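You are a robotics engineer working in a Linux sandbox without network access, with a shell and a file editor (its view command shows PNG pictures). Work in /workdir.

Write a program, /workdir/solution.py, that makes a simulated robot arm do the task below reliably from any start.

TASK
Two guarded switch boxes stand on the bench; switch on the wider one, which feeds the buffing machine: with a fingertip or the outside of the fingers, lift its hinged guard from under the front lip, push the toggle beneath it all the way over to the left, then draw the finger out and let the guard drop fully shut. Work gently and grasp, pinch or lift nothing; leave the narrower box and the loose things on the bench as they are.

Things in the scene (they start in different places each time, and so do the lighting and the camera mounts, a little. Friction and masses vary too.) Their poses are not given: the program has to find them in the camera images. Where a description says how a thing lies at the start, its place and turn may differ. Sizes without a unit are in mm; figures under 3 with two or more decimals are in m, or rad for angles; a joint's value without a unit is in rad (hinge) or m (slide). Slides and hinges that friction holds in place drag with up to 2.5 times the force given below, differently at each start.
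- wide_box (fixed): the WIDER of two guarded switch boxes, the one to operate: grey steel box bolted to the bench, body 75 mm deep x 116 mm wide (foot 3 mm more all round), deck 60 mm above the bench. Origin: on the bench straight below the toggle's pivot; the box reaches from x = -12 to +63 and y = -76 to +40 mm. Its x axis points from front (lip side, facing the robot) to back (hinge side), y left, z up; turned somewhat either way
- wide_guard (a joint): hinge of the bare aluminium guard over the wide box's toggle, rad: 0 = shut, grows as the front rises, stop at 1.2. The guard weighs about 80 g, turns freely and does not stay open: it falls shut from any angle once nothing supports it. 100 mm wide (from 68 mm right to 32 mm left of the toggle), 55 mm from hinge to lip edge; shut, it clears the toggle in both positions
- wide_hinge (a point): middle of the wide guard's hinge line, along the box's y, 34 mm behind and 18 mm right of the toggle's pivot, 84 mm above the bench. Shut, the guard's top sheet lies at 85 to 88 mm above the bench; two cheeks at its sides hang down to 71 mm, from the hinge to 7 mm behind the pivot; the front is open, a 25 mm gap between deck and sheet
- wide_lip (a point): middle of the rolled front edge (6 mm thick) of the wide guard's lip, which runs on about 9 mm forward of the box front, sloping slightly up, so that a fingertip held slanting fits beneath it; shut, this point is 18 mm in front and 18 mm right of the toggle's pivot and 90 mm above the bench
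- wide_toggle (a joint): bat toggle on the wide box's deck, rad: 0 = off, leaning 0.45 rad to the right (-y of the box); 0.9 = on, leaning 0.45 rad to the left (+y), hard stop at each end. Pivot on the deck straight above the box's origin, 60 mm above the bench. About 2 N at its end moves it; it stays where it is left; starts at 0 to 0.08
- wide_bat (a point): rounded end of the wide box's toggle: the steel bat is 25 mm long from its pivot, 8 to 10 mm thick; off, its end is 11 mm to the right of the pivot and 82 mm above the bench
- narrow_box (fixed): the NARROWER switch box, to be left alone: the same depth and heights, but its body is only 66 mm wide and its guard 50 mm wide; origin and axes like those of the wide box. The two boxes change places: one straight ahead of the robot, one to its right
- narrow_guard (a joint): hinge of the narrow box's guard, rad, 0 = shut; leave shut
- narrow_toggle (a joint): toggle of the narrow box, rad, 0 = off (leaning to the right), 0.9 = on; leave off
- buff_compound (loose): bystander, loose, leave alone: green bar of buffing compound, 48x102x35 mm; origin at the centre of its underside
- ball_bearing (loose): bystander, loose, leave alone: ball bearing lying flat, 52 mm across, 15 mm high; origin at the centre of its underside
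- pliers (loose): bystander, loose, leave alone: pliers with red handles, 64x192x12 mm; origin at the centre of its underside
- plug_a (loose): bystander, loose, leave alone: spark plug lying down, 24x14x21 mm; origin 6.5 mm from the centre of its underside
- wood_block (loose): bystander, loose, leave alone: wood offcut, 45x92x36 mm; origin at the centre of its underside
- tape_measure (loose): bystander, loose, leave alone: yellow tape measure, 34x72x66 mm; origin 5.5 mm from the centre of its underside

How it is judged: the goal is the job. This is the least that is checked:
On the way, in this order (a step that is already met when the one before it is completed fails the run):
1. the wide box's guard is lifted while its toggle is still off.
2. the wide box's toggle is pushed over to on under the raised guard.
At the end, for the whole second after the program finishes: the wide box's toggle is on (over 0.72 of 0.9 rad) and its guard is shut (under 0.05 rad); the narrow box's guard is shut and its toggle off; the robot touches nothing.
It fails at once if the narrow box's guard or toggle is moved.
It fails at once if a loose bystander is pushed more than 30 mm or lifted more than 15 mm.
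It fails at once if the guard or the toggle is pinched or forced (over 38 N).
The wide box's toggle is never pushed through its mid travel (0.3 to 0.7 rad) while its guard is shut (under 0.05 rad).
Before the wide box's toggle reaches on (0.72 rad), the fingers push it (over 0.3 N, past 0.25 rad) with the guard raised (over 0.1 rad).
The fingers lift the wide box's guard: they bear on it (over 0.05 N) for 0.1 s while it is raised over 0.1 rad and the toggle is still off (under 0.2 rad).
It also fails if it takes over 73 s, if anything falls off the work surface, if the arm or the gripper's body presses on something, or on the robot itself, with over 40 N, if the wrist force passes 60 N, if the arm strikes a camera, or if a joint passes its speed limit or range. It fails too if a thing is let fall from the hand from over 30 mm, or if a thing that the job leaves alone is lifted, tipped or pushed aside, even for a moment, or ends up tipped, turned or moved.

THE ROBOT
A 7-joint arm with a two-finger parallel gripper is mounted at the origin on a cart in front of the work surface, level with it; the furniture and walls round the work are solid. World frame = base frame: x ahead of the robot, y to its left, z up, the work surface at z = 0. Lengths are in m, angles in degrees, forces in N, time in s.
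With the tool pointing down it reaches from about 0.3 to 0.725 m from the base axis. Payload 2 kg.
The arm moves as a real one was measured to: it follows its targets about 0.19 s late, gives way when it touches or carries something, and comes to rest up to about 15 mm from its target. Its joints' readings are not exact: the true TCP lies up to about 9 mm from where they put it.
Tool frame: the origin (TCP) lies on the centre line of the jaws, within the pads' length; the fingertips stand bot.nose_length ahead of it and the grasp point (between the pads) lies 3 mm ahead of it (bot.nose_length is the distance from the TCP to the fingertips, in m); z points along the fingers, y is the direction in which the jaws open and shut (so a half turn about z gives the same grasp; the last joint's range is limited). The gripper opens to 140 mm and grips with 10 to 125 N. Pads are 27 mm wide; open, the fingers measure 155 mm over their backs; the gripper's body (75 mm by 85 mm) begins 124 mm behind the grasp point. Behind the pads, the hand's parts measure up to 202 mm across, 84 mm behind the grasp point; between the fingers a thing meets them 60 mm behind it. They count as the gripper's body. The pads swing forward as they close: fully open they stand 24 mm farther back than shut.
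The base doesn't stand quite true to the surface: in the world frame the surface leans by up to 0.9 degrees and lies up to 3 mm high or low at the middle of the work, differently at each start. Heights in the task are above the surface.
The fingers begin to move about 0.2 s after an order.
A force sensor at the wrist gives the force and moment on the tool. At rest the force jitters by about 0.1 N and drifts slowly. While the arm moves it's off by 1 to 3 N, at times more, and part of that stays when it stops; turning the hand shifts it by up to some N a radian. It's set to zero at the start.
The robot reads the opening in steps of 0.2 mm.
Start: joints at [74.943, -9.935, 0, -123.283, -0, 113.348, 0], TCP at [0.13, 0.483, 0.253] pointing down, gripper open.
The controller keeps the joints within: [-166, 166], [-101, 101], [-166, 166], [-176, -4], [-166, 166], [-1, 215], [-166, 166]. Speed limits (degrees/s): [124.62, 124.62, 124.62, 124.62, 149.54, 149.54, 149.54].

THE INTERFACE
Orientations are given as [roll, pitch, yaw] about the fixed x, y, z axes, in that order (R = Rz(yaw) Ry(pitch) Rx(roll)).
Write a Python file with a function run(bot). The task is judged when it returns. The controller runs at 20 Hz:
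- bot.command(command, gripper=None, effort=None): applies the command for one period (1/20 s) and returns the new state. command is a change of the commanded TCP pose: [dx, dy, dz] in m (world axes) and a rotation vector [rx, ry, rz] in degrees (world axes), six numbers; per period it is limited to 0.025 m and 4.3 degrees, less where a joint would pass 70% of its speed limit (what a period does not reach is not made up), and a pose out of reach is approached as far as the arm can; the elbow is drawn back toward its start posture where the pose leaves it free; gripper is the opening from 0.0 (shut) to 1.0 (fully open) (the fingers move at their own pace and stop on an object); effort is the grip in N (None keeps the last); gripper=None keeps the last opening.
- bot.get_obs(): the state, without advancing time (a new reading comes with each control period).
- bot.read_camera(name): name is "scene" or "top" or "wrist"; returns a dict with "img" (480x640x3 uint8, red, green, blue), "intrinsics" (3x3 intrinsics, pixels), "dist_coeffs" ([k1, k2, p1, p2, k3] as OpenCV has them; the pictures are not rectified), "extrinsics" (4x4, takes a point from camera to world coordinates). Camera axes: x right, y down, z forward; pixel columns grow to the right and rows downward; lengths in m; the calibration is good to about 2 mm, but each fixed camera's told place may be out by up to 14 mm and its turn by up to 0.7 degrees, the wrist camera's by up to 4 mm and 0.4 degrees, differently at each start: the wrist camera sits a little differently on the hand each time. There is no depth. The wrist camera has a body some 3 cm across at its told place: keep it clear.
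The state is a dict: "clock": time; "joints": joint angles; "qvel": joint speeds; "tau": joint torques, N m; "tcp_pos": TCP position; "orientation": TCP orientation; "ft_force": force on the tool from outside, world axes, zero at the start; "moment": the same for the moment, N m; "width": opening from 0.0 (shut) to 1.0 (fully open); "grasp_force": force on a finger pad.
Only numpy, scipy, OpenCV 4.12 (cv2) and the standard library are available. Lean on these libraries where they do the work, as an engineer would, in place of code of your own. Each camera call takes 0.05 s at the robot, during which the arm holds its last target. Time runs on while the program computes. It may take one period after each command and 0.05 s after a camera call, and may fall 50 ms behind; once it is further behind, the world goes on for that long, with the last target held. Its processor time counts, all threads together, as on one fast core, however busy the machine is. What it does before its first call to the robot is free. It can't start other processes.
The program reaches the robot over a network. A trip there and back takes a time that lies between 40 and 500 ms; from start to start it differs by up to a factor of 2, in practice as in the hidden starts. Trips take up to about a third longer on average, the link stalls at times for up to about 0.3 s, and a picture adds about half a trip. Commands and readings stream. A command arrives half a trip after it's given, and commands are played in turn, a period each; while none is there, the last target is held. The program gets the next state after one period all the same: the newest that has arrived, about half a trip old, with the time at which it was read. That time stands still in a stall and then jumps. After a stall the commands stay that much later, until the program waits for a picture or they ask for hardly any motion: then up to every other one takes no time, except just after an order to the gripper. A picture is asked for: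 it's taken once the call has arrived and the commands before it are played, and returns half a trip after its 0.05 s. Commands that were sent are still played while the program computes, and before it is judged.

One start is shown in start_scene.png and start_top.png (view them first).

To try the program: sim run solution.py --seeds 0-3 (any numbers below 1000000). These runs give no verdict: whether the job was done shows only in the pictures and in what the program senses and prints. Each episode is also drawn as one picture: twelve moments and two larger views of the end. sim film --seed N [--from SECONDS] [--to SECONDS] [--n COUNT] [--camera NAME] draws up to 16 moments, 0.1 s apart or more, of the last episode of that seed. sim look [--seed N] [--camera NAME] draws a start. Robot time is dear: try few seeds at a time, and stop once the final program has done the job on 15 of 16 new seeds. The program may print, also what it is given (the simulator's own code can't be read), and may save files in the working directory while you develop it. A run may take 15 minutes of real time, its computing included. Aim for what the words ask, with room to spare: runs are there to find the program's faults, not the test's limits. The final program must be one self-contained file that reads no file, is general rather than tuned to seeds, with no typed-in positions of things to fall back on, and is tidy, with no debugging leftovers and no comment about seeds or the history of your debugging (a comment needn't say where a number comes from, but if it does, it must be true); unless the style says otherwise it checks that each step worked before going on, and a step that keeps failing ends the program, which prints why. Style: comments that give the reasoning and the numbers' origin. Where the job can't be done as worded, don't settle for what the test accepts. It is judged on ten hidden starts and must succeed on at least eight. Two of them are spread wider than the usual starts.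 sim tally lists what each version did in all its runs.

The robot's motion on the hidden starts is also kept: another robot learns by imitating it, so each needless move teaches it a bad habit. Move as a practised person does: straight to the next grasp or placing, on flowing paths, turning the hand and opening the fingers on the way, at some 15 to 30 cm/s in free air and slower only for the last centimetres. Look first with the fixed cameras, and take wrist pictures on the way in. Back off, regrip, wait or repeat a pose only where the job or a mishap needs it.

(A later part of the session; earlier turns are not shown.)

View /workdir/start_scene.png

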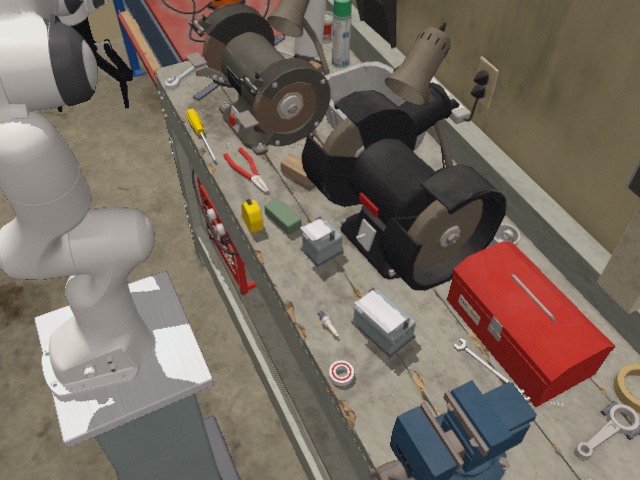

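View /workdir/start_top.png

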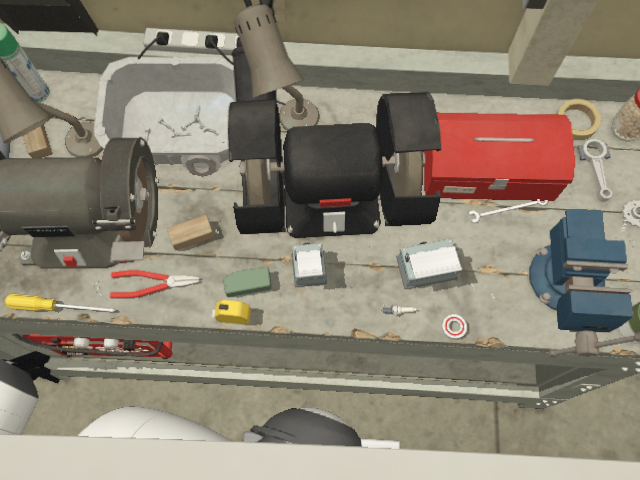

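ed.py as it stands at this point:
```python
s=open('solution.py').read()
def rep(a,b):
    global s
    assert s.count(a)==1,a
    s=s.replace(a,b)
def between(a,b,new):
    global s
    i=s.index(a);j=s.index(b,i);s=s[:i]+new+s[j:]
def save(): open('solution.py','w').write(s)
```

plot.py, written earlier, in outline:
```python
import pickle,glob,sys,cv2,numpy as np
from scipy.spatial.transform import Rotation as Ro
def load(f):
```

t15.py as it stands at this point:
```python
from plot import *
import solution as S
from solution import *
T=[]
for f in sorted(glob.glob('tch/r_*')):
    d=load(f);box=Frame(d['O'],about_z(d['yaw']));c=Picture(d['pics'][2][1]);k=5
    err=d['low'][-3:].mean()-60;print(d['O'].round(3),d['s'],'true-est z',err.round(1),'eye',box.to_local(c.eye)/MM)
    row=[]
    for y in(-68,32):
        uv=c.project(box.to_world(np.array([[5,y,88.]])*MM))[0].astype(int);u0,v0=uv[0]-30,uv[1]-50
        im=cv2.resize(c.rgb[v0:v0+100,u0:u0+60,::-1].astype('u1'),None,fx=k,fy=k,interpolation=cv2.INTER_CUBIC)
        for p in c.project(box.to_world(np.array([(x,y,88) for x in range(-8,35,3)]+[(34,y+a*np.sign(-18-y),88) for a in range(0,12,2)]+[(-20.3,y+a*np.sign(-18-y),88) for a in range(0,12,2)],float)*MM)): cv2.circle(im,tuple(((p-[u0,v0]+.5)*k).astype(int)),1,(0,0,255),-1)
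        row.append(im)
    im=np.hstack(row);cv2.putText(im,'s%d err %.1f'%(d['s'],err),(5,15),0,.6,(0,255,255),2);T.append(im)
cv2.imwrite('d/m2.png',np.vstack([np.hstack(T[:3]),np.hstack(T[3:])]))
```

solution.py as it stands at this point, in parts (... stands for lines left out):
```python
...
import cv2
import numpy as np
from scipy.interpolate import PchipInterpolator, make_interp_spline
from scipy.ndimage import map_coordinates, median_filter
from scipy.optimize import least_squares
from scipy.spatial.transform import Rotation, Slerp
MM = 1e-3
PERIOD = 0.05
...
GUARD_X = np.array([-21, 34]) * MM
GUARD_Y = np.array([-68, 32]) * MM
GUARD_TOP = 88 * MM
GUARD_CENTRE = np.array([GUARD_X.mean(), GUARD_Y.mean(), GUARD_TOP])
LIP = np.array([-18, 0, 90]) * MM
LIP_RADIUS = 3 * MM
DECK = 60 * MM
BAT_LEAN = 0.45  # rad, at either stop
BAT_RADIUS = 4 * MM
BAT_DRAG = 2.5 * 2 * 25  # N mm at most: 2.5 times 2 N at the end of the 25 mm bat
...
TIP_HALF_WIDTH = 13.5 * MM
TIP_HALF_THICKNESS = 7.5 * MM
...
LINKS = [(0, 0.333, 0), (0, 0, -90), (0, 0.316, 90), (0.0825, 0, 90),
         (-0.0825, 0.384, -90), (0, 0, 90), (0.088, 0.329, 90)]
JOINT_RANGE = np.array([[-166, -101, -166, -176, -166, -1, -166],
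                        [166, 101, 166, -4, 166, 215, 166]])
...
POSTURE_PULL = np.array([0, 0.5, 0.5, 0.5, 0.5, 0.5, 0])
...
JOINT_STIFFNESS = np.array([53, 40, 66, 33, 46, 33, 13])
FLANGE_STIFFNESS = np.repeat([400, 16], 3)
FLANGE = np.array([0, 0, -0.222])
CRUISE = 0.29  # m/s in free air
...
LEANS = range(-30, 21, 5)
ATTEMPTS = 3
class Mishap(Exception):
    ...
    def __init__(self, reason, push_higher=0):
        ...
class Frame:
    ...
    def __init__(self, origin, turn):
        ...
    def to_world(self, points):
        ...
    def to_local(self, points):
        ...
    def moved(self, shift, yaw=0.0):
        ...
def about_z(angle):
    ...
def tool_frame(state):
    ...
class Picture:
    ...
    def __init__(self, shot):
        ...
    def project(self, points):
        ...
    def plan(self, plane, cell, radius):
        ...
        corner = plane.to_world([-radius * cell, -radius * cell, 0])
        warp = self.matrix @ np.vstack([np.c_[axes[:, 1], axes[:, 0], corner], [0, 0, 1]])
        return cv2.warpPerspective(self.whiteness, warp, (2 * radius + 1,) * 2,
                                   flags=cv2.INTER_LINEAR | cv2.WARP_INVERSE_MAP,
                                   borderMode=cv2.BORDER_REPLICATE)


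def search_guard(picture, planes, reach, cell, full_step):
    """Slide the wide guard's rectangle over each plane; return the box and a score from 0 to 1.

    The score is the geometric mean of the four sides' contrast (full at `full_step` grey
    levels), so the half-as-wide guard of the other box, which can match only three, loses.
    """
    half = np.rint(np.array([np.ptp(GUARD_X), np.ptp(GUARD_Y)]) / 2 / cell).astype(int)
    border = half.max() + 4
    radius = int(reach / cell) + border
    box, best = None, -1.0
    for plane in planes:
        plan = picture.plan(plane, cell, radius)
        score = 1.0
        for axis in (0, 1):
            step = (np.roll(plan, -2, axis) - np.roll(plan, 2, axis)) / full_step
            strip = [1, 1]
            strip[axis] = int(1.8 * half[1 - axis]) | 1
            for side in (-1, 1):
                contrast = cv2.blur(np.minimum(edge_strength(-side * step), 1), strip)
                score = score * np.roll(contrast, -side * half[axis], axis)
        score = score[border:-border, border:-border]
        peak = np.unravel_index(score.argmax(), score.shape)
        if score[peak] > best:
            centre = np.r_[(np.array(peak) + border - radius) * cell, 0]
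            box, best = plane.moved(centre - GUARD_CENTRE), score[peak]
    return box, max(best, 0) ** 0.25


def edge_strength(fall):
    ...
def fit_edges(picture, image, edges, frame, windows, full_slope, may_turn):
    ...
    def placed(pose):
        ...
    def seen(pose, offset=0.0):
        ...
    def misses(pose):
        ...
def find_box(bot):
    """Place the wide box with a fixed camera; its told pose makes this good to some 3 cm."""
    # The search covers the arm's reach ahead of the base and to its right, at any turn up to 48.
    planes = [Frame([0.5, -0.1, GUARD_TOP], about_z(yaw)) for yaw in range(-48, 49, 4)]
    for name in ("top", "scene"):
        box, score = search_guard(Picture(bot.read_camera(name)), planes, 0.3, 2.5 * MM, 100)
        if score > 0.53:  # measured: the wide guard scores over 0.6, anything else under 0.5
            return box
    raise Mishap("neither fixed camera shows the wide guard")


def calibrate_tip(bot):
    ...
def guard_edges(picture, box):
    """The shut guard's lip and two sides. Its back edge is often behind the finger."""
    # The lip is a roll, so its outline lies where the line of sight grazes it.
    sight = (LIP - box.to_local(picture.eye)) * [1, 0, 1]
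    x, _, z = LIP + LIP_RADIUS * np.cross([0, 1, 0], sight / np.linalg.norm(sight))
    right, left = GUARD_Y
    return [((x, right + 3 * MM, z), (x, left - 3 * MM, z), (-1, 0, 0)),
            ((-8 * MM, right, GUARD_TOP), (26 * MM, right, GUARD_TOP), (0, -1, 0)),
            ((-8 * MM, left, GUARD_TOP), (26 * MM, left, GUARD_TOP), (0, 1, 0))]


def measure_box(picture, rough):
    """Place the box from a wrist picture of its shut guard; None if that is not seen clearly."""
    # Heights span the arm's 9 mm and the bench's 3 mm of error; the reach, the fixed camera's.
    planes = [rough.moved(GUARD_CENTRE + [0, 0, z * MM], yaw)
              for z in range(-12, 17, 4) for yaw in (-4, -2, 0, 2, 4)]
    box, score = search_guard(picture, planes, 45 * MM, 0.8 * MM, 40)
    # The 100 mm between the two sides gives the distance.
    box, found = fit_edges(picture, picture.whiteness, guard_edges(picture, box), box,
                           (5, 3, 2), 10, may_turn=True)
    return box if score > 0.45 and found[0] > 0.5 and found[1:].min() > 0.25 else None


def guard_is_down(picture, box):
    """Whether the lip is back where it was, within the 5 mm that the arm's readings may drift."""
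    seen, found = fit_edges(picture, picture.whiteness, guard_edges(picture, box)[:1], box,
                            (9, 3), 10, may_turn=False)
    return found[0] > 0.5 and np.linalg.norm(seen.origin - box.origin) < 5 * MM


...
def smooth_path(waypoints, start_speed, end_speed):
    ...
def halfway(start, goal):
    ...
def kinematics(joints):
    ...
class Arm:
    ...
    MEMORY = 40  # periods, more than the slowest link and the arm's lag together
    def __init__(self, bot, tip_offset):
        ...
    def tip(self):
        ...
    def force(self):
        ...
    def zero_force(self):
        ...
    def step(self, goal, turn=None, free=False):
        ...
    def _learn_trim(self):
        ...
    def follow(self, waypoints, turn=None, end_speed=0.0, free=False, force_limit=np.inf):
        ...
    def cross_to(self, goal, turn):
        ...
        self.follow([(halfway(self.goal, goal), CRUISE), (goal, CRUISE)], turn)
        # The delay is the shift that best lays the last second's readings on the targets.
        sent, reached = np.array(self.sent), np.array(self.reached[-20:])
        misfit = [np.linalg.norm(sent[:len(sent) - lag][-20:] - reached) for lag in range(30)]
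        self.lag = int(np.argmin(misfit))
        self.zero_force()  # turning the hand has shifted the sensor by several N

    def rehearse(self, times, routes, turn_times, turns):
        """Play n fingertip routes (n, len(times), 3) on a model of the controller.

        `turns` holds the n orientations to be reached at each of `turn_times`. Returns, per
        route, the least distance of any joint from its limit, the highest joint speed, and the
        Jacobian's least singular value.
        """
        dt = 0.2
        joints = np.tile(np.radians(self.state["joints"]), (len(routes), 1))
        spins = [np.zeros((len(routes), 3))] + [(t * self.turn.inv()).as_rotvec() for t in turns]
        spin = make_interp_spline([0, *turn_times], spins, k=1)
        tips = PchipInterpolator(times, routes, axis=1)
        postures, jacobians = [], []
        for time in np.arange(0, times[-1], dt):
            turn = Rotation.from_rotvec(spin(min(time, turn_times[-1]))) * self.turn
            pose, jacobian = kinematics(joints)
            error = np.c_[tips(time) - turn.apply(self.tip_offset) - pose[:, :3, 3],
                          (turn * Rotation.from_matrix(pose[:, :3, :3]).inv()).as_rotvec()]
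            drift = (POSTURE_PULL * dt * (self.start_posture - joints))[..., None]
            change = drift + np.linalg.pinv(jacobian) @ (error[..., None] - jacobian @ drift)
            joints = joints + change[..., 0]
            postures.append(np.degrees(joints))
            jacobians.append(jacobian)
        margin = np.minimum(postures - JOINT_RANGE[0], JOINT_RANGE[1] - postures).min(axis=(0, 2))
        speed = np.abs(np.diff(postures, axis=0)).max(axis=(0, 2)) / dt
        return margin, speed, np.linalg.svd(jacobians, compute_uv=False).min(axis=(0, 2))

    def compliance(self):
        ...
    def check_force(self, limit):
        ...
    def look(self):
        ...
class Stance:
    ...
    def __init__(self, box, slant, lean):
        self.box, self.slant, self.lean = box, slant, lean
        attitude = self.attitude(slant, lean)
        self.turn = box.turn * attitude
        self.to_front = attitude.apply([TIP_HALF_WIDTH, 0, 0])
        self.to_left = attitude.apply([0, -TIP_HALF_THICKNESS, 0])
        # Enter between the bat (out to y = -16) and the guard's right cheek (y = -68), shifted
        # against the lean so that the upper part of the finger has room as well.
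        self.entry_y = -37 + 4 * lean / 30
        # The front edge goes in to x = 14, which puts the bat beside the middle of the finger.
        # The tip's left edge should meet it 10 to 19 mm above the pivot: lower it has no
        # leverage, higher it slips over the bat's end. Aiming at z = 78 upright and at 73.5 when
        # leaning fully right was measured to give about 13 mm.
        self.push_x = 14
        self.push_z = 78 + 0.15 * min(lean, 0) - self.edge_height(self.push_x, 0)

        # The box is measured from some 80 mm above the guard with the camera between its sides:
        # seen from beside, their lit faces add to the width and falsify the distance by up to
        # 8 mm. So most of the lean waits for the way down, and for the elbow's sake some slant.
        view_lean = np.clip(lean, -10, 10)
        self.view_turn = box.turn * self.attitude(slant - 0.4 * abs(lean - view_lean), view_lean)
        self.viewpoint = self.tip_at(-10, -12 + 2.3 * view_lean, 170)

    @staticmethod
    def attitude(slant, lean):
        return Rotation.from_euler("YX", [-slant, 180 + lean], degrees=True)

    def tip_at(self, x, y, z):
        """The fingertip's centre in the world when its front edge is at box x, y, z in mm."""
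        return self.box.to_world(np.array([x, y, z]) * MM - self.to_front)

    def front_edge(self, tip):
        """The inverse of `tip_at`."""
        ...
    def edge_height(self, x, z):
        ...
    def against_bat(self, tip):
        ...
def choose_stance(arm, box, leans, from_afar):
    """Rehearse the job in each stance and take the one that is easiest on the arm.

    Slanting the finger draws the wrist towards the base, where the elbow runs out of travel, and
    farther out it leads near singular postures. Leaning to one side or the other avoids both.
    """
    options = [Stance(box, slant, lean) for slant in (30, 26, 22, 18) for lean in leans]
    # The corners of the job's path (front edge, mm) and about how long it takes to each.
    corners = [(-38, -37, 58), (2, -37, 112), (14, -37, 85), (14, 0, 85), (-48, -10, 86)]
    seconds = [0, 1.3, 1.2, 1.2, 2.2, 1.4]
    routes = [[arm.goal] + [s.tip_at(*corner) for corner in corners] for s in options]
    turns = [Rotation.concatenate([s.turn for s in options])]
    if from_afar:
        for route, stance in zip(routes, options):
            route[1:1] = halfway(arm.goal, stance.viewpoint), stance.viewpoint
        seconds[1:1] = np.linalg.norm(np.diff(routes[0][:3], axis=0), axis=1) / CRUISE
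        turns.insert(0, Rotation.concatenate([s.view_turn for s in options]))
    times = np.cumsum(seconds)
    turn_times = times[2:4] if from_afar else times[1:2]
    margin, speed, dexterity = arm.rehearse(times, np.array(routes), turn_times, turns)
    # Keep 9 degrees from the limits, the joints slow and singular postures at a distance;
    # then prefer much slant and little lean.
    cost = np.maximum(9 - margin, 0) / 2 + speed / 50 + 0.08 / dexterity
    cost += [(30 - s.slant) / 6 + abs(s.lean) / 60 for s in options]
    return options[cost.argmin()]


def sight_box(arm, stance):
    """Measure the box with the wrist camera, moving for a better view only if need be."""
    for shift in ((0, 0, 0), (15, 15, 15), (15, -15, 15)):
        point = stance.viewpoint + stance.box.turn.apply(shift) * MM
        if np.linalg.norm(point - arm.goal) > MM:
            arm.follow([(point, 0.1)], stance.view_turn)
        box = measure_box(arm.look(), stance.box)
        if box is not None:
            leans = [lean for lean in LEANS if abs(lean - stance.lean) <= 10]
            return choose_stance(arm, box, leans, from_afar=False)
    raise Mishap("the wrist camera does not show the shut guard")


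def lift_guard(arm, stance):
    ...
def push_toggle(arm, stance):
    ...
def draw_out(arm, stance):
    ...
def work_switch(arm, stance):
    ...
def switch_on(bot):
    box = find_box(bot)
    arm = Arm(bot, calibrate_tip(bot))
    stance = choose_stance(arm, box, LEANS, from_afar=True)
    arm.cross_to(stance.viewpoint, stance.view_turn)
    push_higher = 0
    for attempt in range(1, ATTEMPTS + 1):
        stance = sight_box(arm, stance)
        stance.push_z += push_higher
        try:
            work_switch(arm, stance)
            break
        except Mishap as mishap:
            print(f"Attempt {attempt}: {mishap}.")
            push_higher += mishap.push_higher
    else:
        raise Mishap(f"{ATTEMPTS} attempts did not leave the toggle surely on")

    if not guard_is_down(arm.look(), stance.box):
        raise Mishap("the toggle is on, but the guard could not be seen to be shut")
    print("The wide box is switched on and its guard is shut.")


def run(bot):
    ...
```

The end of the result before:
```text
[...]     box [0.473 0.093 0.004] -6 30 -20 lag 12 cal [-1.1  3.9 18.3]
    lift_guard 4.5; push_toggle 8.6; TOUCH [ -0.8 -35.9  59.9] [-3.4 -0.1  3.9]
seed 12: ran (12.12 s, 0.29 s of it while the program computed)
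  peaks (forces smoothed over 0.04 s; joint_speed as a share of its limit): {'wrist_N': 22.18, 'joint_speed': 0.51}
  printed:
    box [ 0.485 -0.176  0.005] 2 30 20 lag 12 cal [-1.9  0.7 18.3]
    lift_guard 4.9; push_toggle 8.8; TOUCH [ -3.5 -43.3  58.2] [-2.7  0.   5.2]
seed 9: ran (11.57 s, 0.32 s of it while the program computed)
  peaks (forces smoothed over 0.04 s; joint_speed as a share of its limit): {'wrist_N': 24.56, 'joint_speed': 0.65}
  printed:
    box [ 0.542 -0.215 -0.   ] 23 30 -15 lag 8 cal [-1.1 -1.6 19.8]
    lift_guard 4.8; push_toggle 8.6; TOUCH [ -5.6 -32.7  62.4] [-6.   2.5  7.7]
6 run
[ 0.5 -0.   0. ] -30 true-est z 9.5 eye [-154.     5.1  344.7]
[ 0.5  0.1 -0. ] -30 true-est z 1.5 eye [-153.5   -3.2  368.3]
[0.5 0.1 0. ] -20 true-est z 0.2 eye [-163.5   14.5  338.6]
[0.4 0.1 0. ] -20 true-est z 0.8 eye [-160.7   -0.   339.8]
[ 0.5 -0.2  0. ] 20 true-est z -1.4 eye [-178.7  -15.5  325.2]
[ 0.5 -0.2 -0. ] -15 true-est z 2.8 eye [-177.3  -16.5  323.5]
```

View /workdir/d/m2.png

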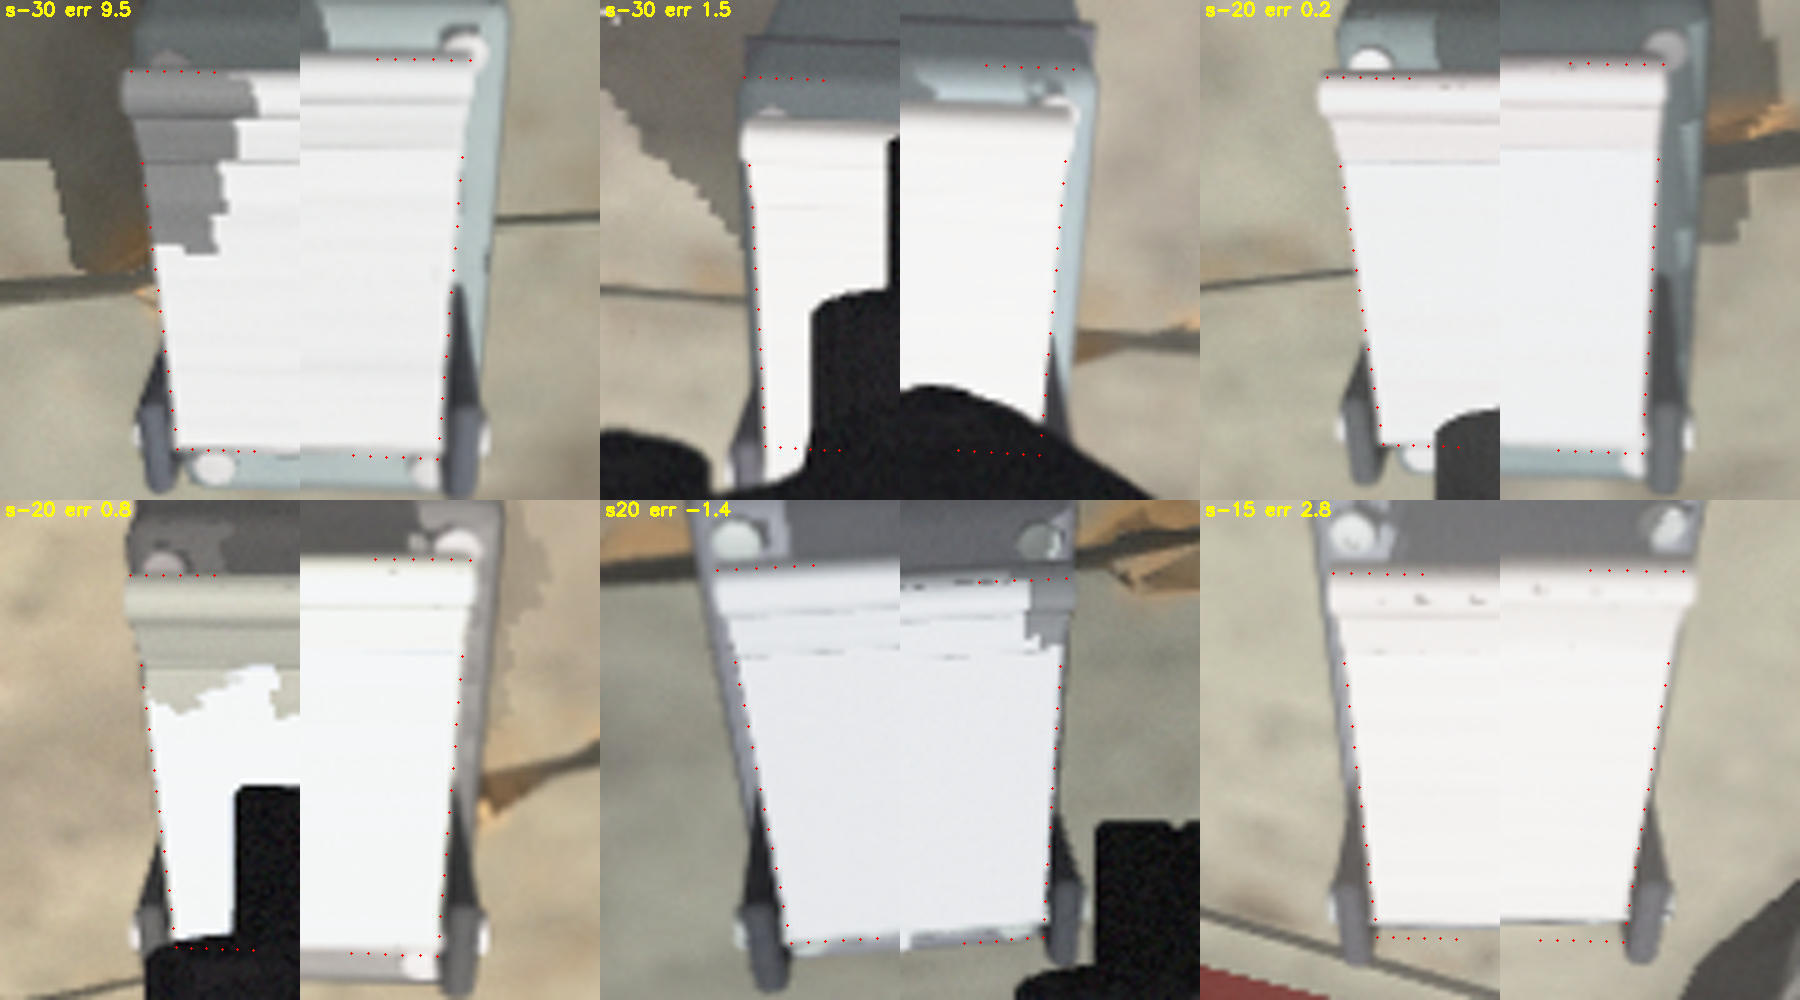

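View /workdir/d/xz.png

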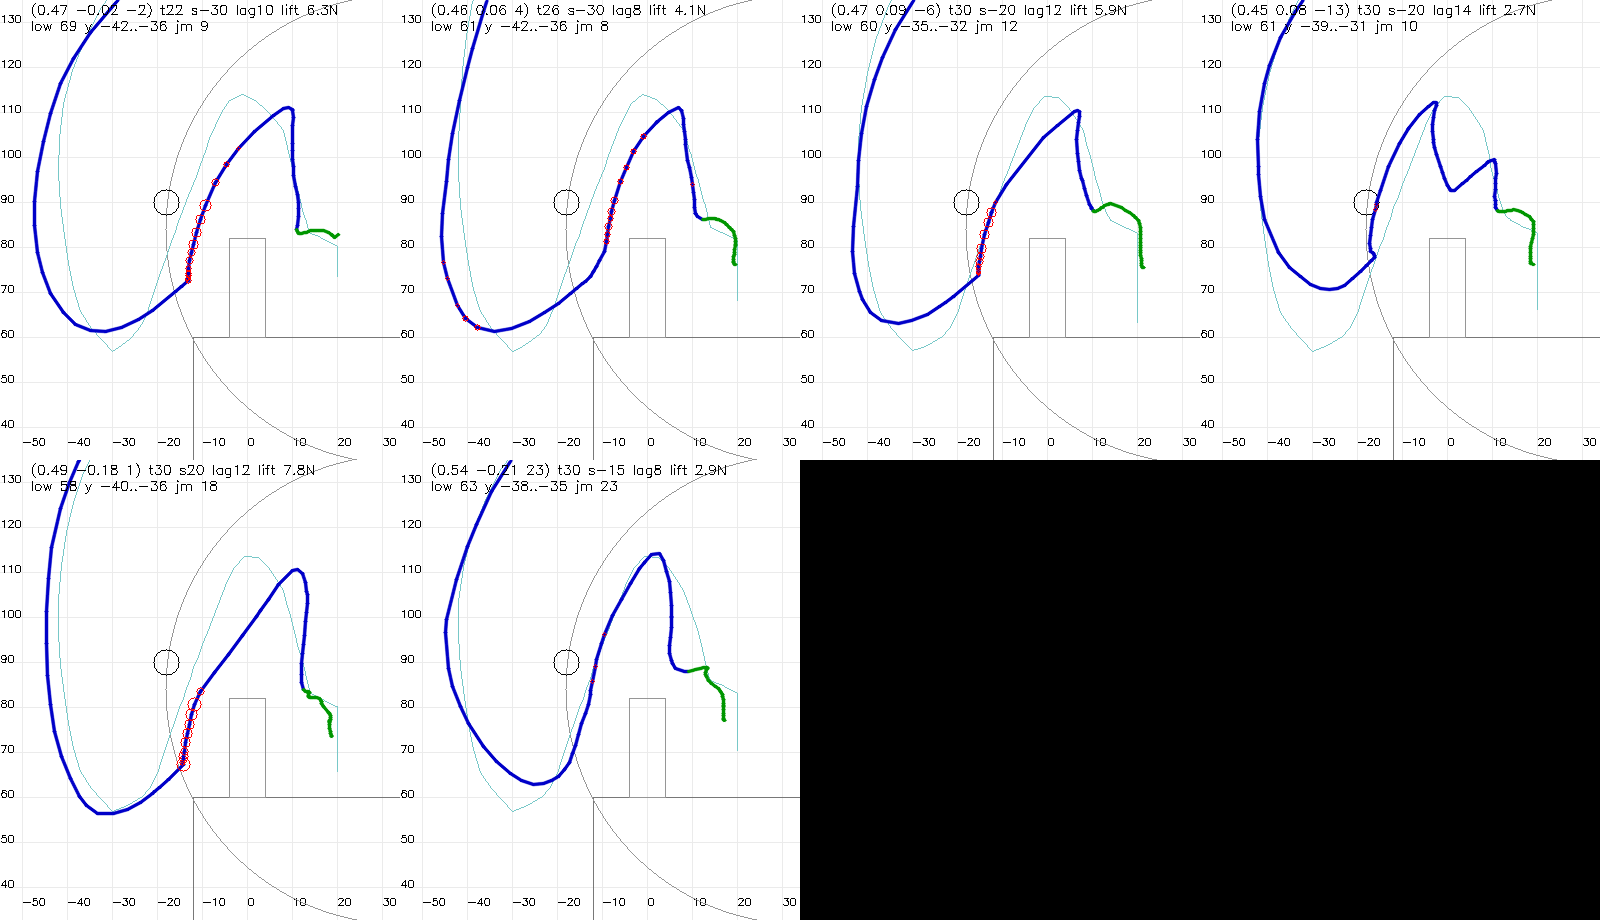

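```bash
cd /workdir; python3 - <<'E'
from ed import *
rep('''    def rehearse(self, times, routes, turn_times, turns):''','''    def rehearse(self, times, routes, turns, turn_time):''')
rep('''        `turns` holds the n orientations to be reached at each of `turn_times`. Returns, per
        route, the least distance of any joint from its limit, the highest joint speed, and the
        Jacobian's least singular value.''','''        The hand turns to each of `turns` within `turn_time`. Returns, per route, the least
        distance of any joint from its limit, the highest joint speed, and the Jacobian's least
        singular value.''')
rep('''        spins = [np.zeros((len(routes), 3))] + [(t * self.turn.inv()).as_rotvec() for t in turns]
        spin = make_interp_spline([0, *turn_times], spins, k=1)
''','''        spins = (turns * self.turn.inv()).as_rotvec()
''')
rep('spin(min(time, turn_times[-1]))','spins * min(time / turn_time, 1)')
rep('self.attitude(slant, lean)\n','Rotation.from_euler("YX", [-slant, 180 + lean], degrees=True)\n')
between('''
        # The box is measured from''','''    def tip_at(''','''        # The box is measured from some 80 mm above the guard, already in this attitude, because
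        # the readings' error changes as the hand turns. The lean swings the camera aside; the
        # shift in y brings it back to about between the guard's sides.
        self.viewpoint = self.tip_at(-10, max(-45, -30 + 1.5 * lean), 170)

''')
between('''    turns = [Rotation.concatenate([s.turn''','''    # Keep 9''','''    if from_afar:
        for route, stance in zip(routes, options):
            route[1:1] = halfway(arm.goal, stance.viewpoint), stance.viewpoint
        seconds[1:1] = np.linalg.norm(np.diff(routes[0][:3], axis=0), axis=1) / CRUISE
    times = np.cumsum(seconds)
    turns = Rotation.concatenate([s.turn for s in options])
    margin, speed, dexterity = arm.rehearse(times, np.array(routes), turns, times[2 if from_afar else 1])
''')
rep('arm.follow([(point, 0.1)], stance.view_turn)','arm.follow([(point, 0.1)])')
rep('stance.view_turn)','stance.turn)')
rep('abs(lean - stance.lean) <= 10','abs(lean - stance.lean) <= 5')
rep('def search_guard(picture, planes, reach, cell, full_step):','def search_guard(picture, planes, reach, cell, need_back):')
rep('''    The score is the geometric mean of the four sides' contrast (full at `full_step` grey
    levels), so the half-as-wide guard of the other box, which can match only three, loses.
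''','''    The score is the geometric mean of the four edges' contrast (full at 100 grey levels), so
    the half-as-wide guard of the other box, which can match only three, loses. Without
    `need_back` the back edge, which the fingers may hide, counts for little.
''')
rep('/ full_step\n','/ 100\n')
rep('''                score = score * np.roll(contrast''','''                if (axis, side) == (0, 1) and not need_back:
                    contrast = 0.7 + 0.3 * contrast
                score = score * np.roll(contrast''')
rep('''        box, score = search_guard(Picture(bot.read_camera(name)), planes, 0.3, 2.5 * MM, 100)''','''        picture = Picture(bot.read_camera(name))
        box, score = search_guard(picture, planes, 0.3, 2.5 * MM, need_back=True)''')
rep('0.8 * MM, 40)','0.8 * MM, need_back=False)')
between('''    sight = (LIP - box.to_local''','''def measure_box''','''    eye = box.to_local(picture.eye)
    sight = (LIP - eye) * [1, 0, 1]
    x, _, z = LIP + LIP_RADIUS * np.cross([0, 1, 0], sight / np.linalg.norm(sight))
    edges = [((x, GUARD_Y[0] + 3 * MM, z), (x, GUARD_Y[1] - 3 * MM, z), (-1, 0, 0))]
    for y, side in zip(GUARD_Y, (-1, 1)):
        # Seen from outside, a lit cheek (from x = 7 back) would add to the guard's width.
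        end = 5 * MM if side * (eye[1] - y) > 0 else 26 * MM
        edges.append(((-8 * MM, y, GUARD_TOP), (end, y, GUARD_TOP), (0, side, 0)))
    return edges


''')
rep('(5, 3, 2), 10, may_turn=True)','(5, 3, 2), 14, may_turn=True)')
rep('(9, 3), 10, may','(9, 3), 14, may')
rep('score > 0.45','score > 0.4')
save()
E
cat > t17.py <<'E'
from plot import *
import solution as S
from solution import *
np.set_printoptions(precision=2,suppress=True)
sg,fe=S.search_guard,S.fit_edges;R={}
def a(*x,**k): r=sg(*x,**k);R['s']=r[1];return r
def b(*x,**k): r=fe(*x,**k);R['f']=r[1];return r
S.search_guard,S.fit_edges=a,b
class B:
    def __init__(s,p): s.p=p
    def read_camera(s,n): return s.p
for f in sum([sorted(glob.glob(g+'/r_*')) for g in sys.argv[1:]],[]):
    d=load(f);rough=find_box(B(d['pics'][0][1]));s0=R['s'];c=Picture(d['pics'][2][1]);box=measure_box(c,rough)
    if box is None: print(f,'NONE',R);continue
    print((d['O']*1000).round(),d['s'],'top %.2f'%s0,'coarse err',box.to_local(rough.origin)/MM,'%.1f'%(box.turn.inv()*rough.turn).as_rotvec(degrees=True)[2],'wrist %.2f'%R['s'],R['f'],'change',(box.origin-d['O'])/MM,'eye y %.0f'%(box.to_local(c.eye)[1]/MM),'ERR %.1f'%(d['low'][-3:].mean()-60-(box.origin-d['O'])[2]/MM) if 'tch' in f else '')
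E
python3 t17.py tch0 tch keep
mv tch tch1; mkdir tch; cat solution.py devtail.py touchtail.py > touch2.py; sim run touch2.py --seeds 11,8,2,0,12,3 | grep -v drawn; python3 xz.py;  mv d/r_* tch; python3 t17.py tch; python3 t15.py
```

View /workdir/d/m2.png

```text
[ 463. -102.   13.] -30 top 0.71 coarse err [  0.38  -2.35 -13.37] -2.5 wrist 0.86 [1. 1. 1.] change [-0.19  0.24  0.26] eye y 124 ERR 0.1
[470.  66.  13.] -30 top 0.83 coarse err [  5.39  -0.61 -13.35] -2.1 wrist 0.84 [0.96 1.   1.  ] change [-0.3   0.35  0.38] eye y 122 ERR -1.2
[473. -13.   7.] -30 top 0.77 coarse err [ 6.62  7.45 -6.87] -1.3 wrist 0.81 [1. 1. 1.] change [-0.23  0.3   0.31] eye y 130 ERR 1.2
[450.  81.   8.] -25 top 0.84 coarse err [-0.93 -5.08 -8.57] -2.4 wrist 0.89 [1. 1. 1.] change [-0.07  0.08  0.1 ] eye y 74 ERR -3.0
[ 463. -201.   -6.] 10 top 0.78 coarse err [-0.64 -7.77  6.44] 0.7 wrist 0.88 [0.83 1.   1.  ] change [ 0.13  0.08 -0.19] eye y -78 ERR 4.2
[ 452. -303.   -9.] 5 top 0.79 coarse err [-5.46  3.87 10.  ] 1.9 wrist 0.83 [1. 1. 1.] change [ 0.46  0.31 -0.74] eye y -71 ERR 3.4
[ 485. -175.    0.] 20 top 0.77 coarse err [-0.84 13.36 -0.22] -1.5 wrist 0.89 [0.92 1.   1.  ] change [ 0.07  0.06 -0.12] eye y -99 ERR 3.5
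[465.  67.   8.] -30 top 0.78 coarse err [-21.34  -0.61  -8.04] -0.7 wrist 0.69 [0.79 1.   1.  ] change [ 0.15 -0.07 -0.12] eye y 122 ERR -7.4
[ 542. -215.   -0.] -5 top 0.78 coarse err [14.92  0.58  0.43] 1.0 wrist 0.82 [0.88 1.   1.  ] change [0.01 0.01 0.01] eye y -24 ERR 4.1
[470. -15.   1.] -30 top 0.77 coarse err [ 9.22 10.21 -0.9 ] -1.2 wrist 0.81 [1. 1. 1.] change [0. 0. 0.] eye y 5 ERR 9.5
[461.  61.  -1.] -30 top 0.78 coarse err [-23.52   5.11   1.52] -0.6 wrist 0.77 [1.   1.   0.92] change [ 6.93  0.51 -0.03] eye y -3 ERR 1.6
[473.  93.   4.] -20 top 0.75 coarse err [-4.9  11.11 -4.26] -2.0 wrist 0.86 [0.96 1.   1.  ] change [-0.01 -0.   -0.01] eye y 15 ERR 0.2
[448.  79.   4.] -20 top 0.84 coarse err [-0.13 -2.56 -4.41] -2.2 wrist 0.87 [0.92 1.   1.  ] change [ 0.01 -0.   -0.01] eye y -0 ERR 0.8
[ 485. -176.    5.] 20 top 0.77 coarse err [-1.47 13.92 -5.13] -1.6 wrist 0.93 [0.92 1.   1.  ] change [-0.09 -0.01 -0.01] eye y -15 ERR -1.4
[ 542. -215.   -0.] -15 top 0.78 coarse err [14.71  0.12  0.33] 1.0 wrist 0.83 [0.92 1.   1.  ] change [0.01 0.   0.  ] eye y -16 ERR 2.8
[ 463. -201.   -6.] 10 top 0.78 coarse err [-0.54 -7.77  6.39] 0.8 wrist 0.88 [1. 1. 1.] change [ 0.08  0.07 -0.16] eye y -79 
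[ 452. -303.   -9.] 5 top 0.79 coarse err [-5.48  3.85 10.04] 1.9 wrist 0.83 [1. 1. 1.] change [ 0.49  0.33 -0.79] eye y -71 
[ 532. -279.    1.] 0 top 0.74 coarse err [-11.98  30.32  -1.17] -2.2 wrist 0.77 [1.   1.   0.79] change [-0. -0. -0.] eye y -5 
[ 511. -235.   -2.] 0 top 0.81 coarse err [7.56 5.22 2.01] -0.9 wrist 0.86 [0.79 1.   1.  ] change [ 0.02  0.01 -0.  ] eye y -36 
[ 463. -102.   13.] -30 top 0.71 coarse err [  0.38  -2.35 -13.37] -2.5 wrist 0.86 [1. 1. 1.] change [-0.19  0.24  0.26] eye y 124 
[450.  81.   8.] -25 top 0.84 coarse err [-0.9  -5.08 -8.58] -2.4 wrist 0.89 [1. 1. 1.] change [-0.07  0.09  0.12] eye y 74 
[462. -86.  11.] -30 top 0.84 coarse err [-10.31   3.05 -11.02] -1.8 wrist 0.86 [1. 1. 1.] change [-0.1   0.27  0.23] eye y 132 
[ 463. -102.   13.] -30 top 0.71 coarse err [  0.36  -2.35 -13.38] -2.5 wrist 0.86 [1. 1. 1.] change [-0.16  0.24  0.24] eye y 124 
[ 542. -215.   -0.] -5 top 0.78 coarse err [14.92  0.58  0.43] 1.0 wrist 0.82 [0.88 1.   1.  ] change [0.01 0.01 0.01] eye y -24 
[465.  67.   8.] -30 top 0.78 coarse err [-21.34  -0.61  -8.04] -0.7 wrist 0.69 [0.79 1.   1.  ] change [ 0.15 -0.07 -0.12] eye y 122 
[ 568. -264.    3.] 0 top 0.78 coarse err [ 4.94 17.43 -3.25] -2.9 wrist 0.69 [0.88 1.   1.  ] change [-0.04 -0.01  0.02] eye y -17 
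[ 439. -216.   -2.] 20 top 0.86 coarse err [17.32  6.17  1.54] -1.5 wrist 0.81 [0.96 1.   1.  ] change [-0.06 -0.09  0.14] eye y -107 
[ 485. -175.    0.] 20 top 0.77 coarse err [-0.84 13.36 -0.22] -1.5 wrist 0.89 [0.92 1.   1.  ] change [ 0.07  0.06 -0.12] eye y -99 
[475.  97.  10.] -30 top 0.75 coarse err [ -6.51   6.55 -10.39] -1.8 wrist 0.84 [1. 1. 1.] change [-0.13  0.15  0.16] eye y 128 
seed 11: ran (11.33 s, 0.36 s of it while the program computed)
  peaks (forces smoothed over 0.04 s; joint_speed as a share of its limit): {'wrist_N': 11.64, 'joint_speed': 0.25}
  printed:
    box [0.464 0.065 0.006] 5 30 -30 lag 8 cal [ 2.2 -1.4 22.1]
    lift_guard 4.0; push_toggle 7.7; TOUCH [ -2.7 -34.   54.3] [-3.   1.1  3.5]
seed 8: ran (13.22 s, 0.32 s of it while the program computed)
  peaks (forces smoothed over 0.04 s; joint_speed as a share of its limit): {'wrist_N': 15.83, 'joint_speed': 0.28}
  printed:
    box [0.449 0.081 0.006] -14 30 -20 lag 14 cal [ 0.3  1.3 19.8]
    lift_guard 4.4; push_toggle 9.4; TOUCH [ -3.1 -31.7  59.1] [-2.9  1.1  4. ]
seed 2: ran (11.68 s, 0.35 s of it while the program computed)
  peaks (forces smoothed over 0.04 s; joint_speed as a share of its limit): {'wrist_N': 15.67, 'joint_speed': 0.26}
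  printed:
    box [ 0.472 -0.014  0.004] -3 30 -30 lag 10 cal [ 2.1 -0.6 21.4]
    lift_guard 4.5; push_toggle 8.4; TOUCH [ -1.8 -35.3  62.9] [-3.5  1.   4.2]
seed 0: ran (12.9 s, 0.33 s of it while the program computed)
  peaks (forces smoothed over 0.04 s; joint_speed as a share of its limit): {'wrist_N': 12.64, 'joint_speed': 0.27}
  printed:
    box [0.469 0.064 0.01 ] -3 30 -25 lag 11 cal [ 1.3 -0.9 20. ]
    lift_guard 4.5; push_toggle 9.3; TOUCH [ -1.2 -33.2  57.9] [-3.5  0.9  3.6]
seed 12: ran (11.82 s, 0.28 s of it while the program computed)
  peaks (forces smoothed over 0.04 s; joint_speed as a share of its limit): {'wrist_N': 23.54, 'joint_speed': 0.42}
  printed:
    box [ 0.486 -0.176  0.002] 2 30 20 lag 12 cal [-1.9  0.7 18.3]
    lift_guard 4.9; push_toggle 8.8; TOUCH [ -4.6 -43.1  61.2] [-1.6  0.5  4.1]
seed 3: ran (11.98 s, 0.32 s of it while the program computed)
  peaks (forces smoothed over 0.04 s; joint_speed as a share of its limit): {'wrist_N': 12.78, 'joint_speed': 0.5}
  printed:
    box [ 0.463 -0.201 -0.006] 15 30 5 lag 10 cal [-0.9  0.1 19.2]
    lift_guard 5.1; push_toggle 9.0; TOUCH [ -6.1 -44.9  64.3] [-2.8  0.3  3.8]
6 run
[464.  65.   6.] -30 top 0.78 coarse err [-19.51   0.67  -5.73] -0.6 wrist 0.80 [0.75 1.   0.88] change [0. 0. 0.] eye y 61 ERR -5.4
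[472. -14.   4.] -30 top 0.77 coarse err [ 7.77  9.24 -3.63] -1.2 wrist 0.85 [0.96 1.   1.  ] change [0. 0. 0.] eye y 70 ERR 3.3
[469.  64.  10.] -25 top 0.83 coarse err [ 6.07  1.71 -9.62] -1.4 wrist 0.83 [0.79 0.96 1.  ] change [0. 0. 0.] eye y 62 ERR -1.8
[449.  81.   6.] -20 top 0.84 coarse err [-0.3  -4.09 -5.81] -2.3 wrist 0.92 [0.96 0.79 1.  ] change [0. 0. 0.] eye y 29 ERR -0.6
[ 486. -176.    2.] 20 top 0.77 coarse err [-1.76 14.08 -2.16] -1.6 wrist 0.86 [0.62 0.92 1.  ] change [0. 0. 0.] eye y -63 ERR 1.6
[ 463. -201.   -6.] 5 top 0.78 coarse err [-0.52 -7.5   5.61] 0.7 wrist 0.87 [0.79 1.   1.  ] change [0. 0. 0.] eye y -70 ERR 4.6
[0.5 0.1 0. ] -30 true-est z -5.4 eye [-195.3   61.   297.7]
[ 0.5 -0.   0. ] -30 true-est z 3.3 eye [-168.4   70.3  300.9]
[0.5 0.1 0. ] -25 true-est z -1.8 eye [-170.3   61.8  295.8]
[0.4 0.1 0. ] -20 true-est z -0.6 eye [-180.4   28.5  308.5]
[ 0.5 -0.2  0. ] 20 true-est z 1.6 eye [-184.7  -62.7  306.7]
[ 0.5 -0.2 -0. ] 5 true-est z 4.6 eye [-189.1  -70.3  323.7]
```

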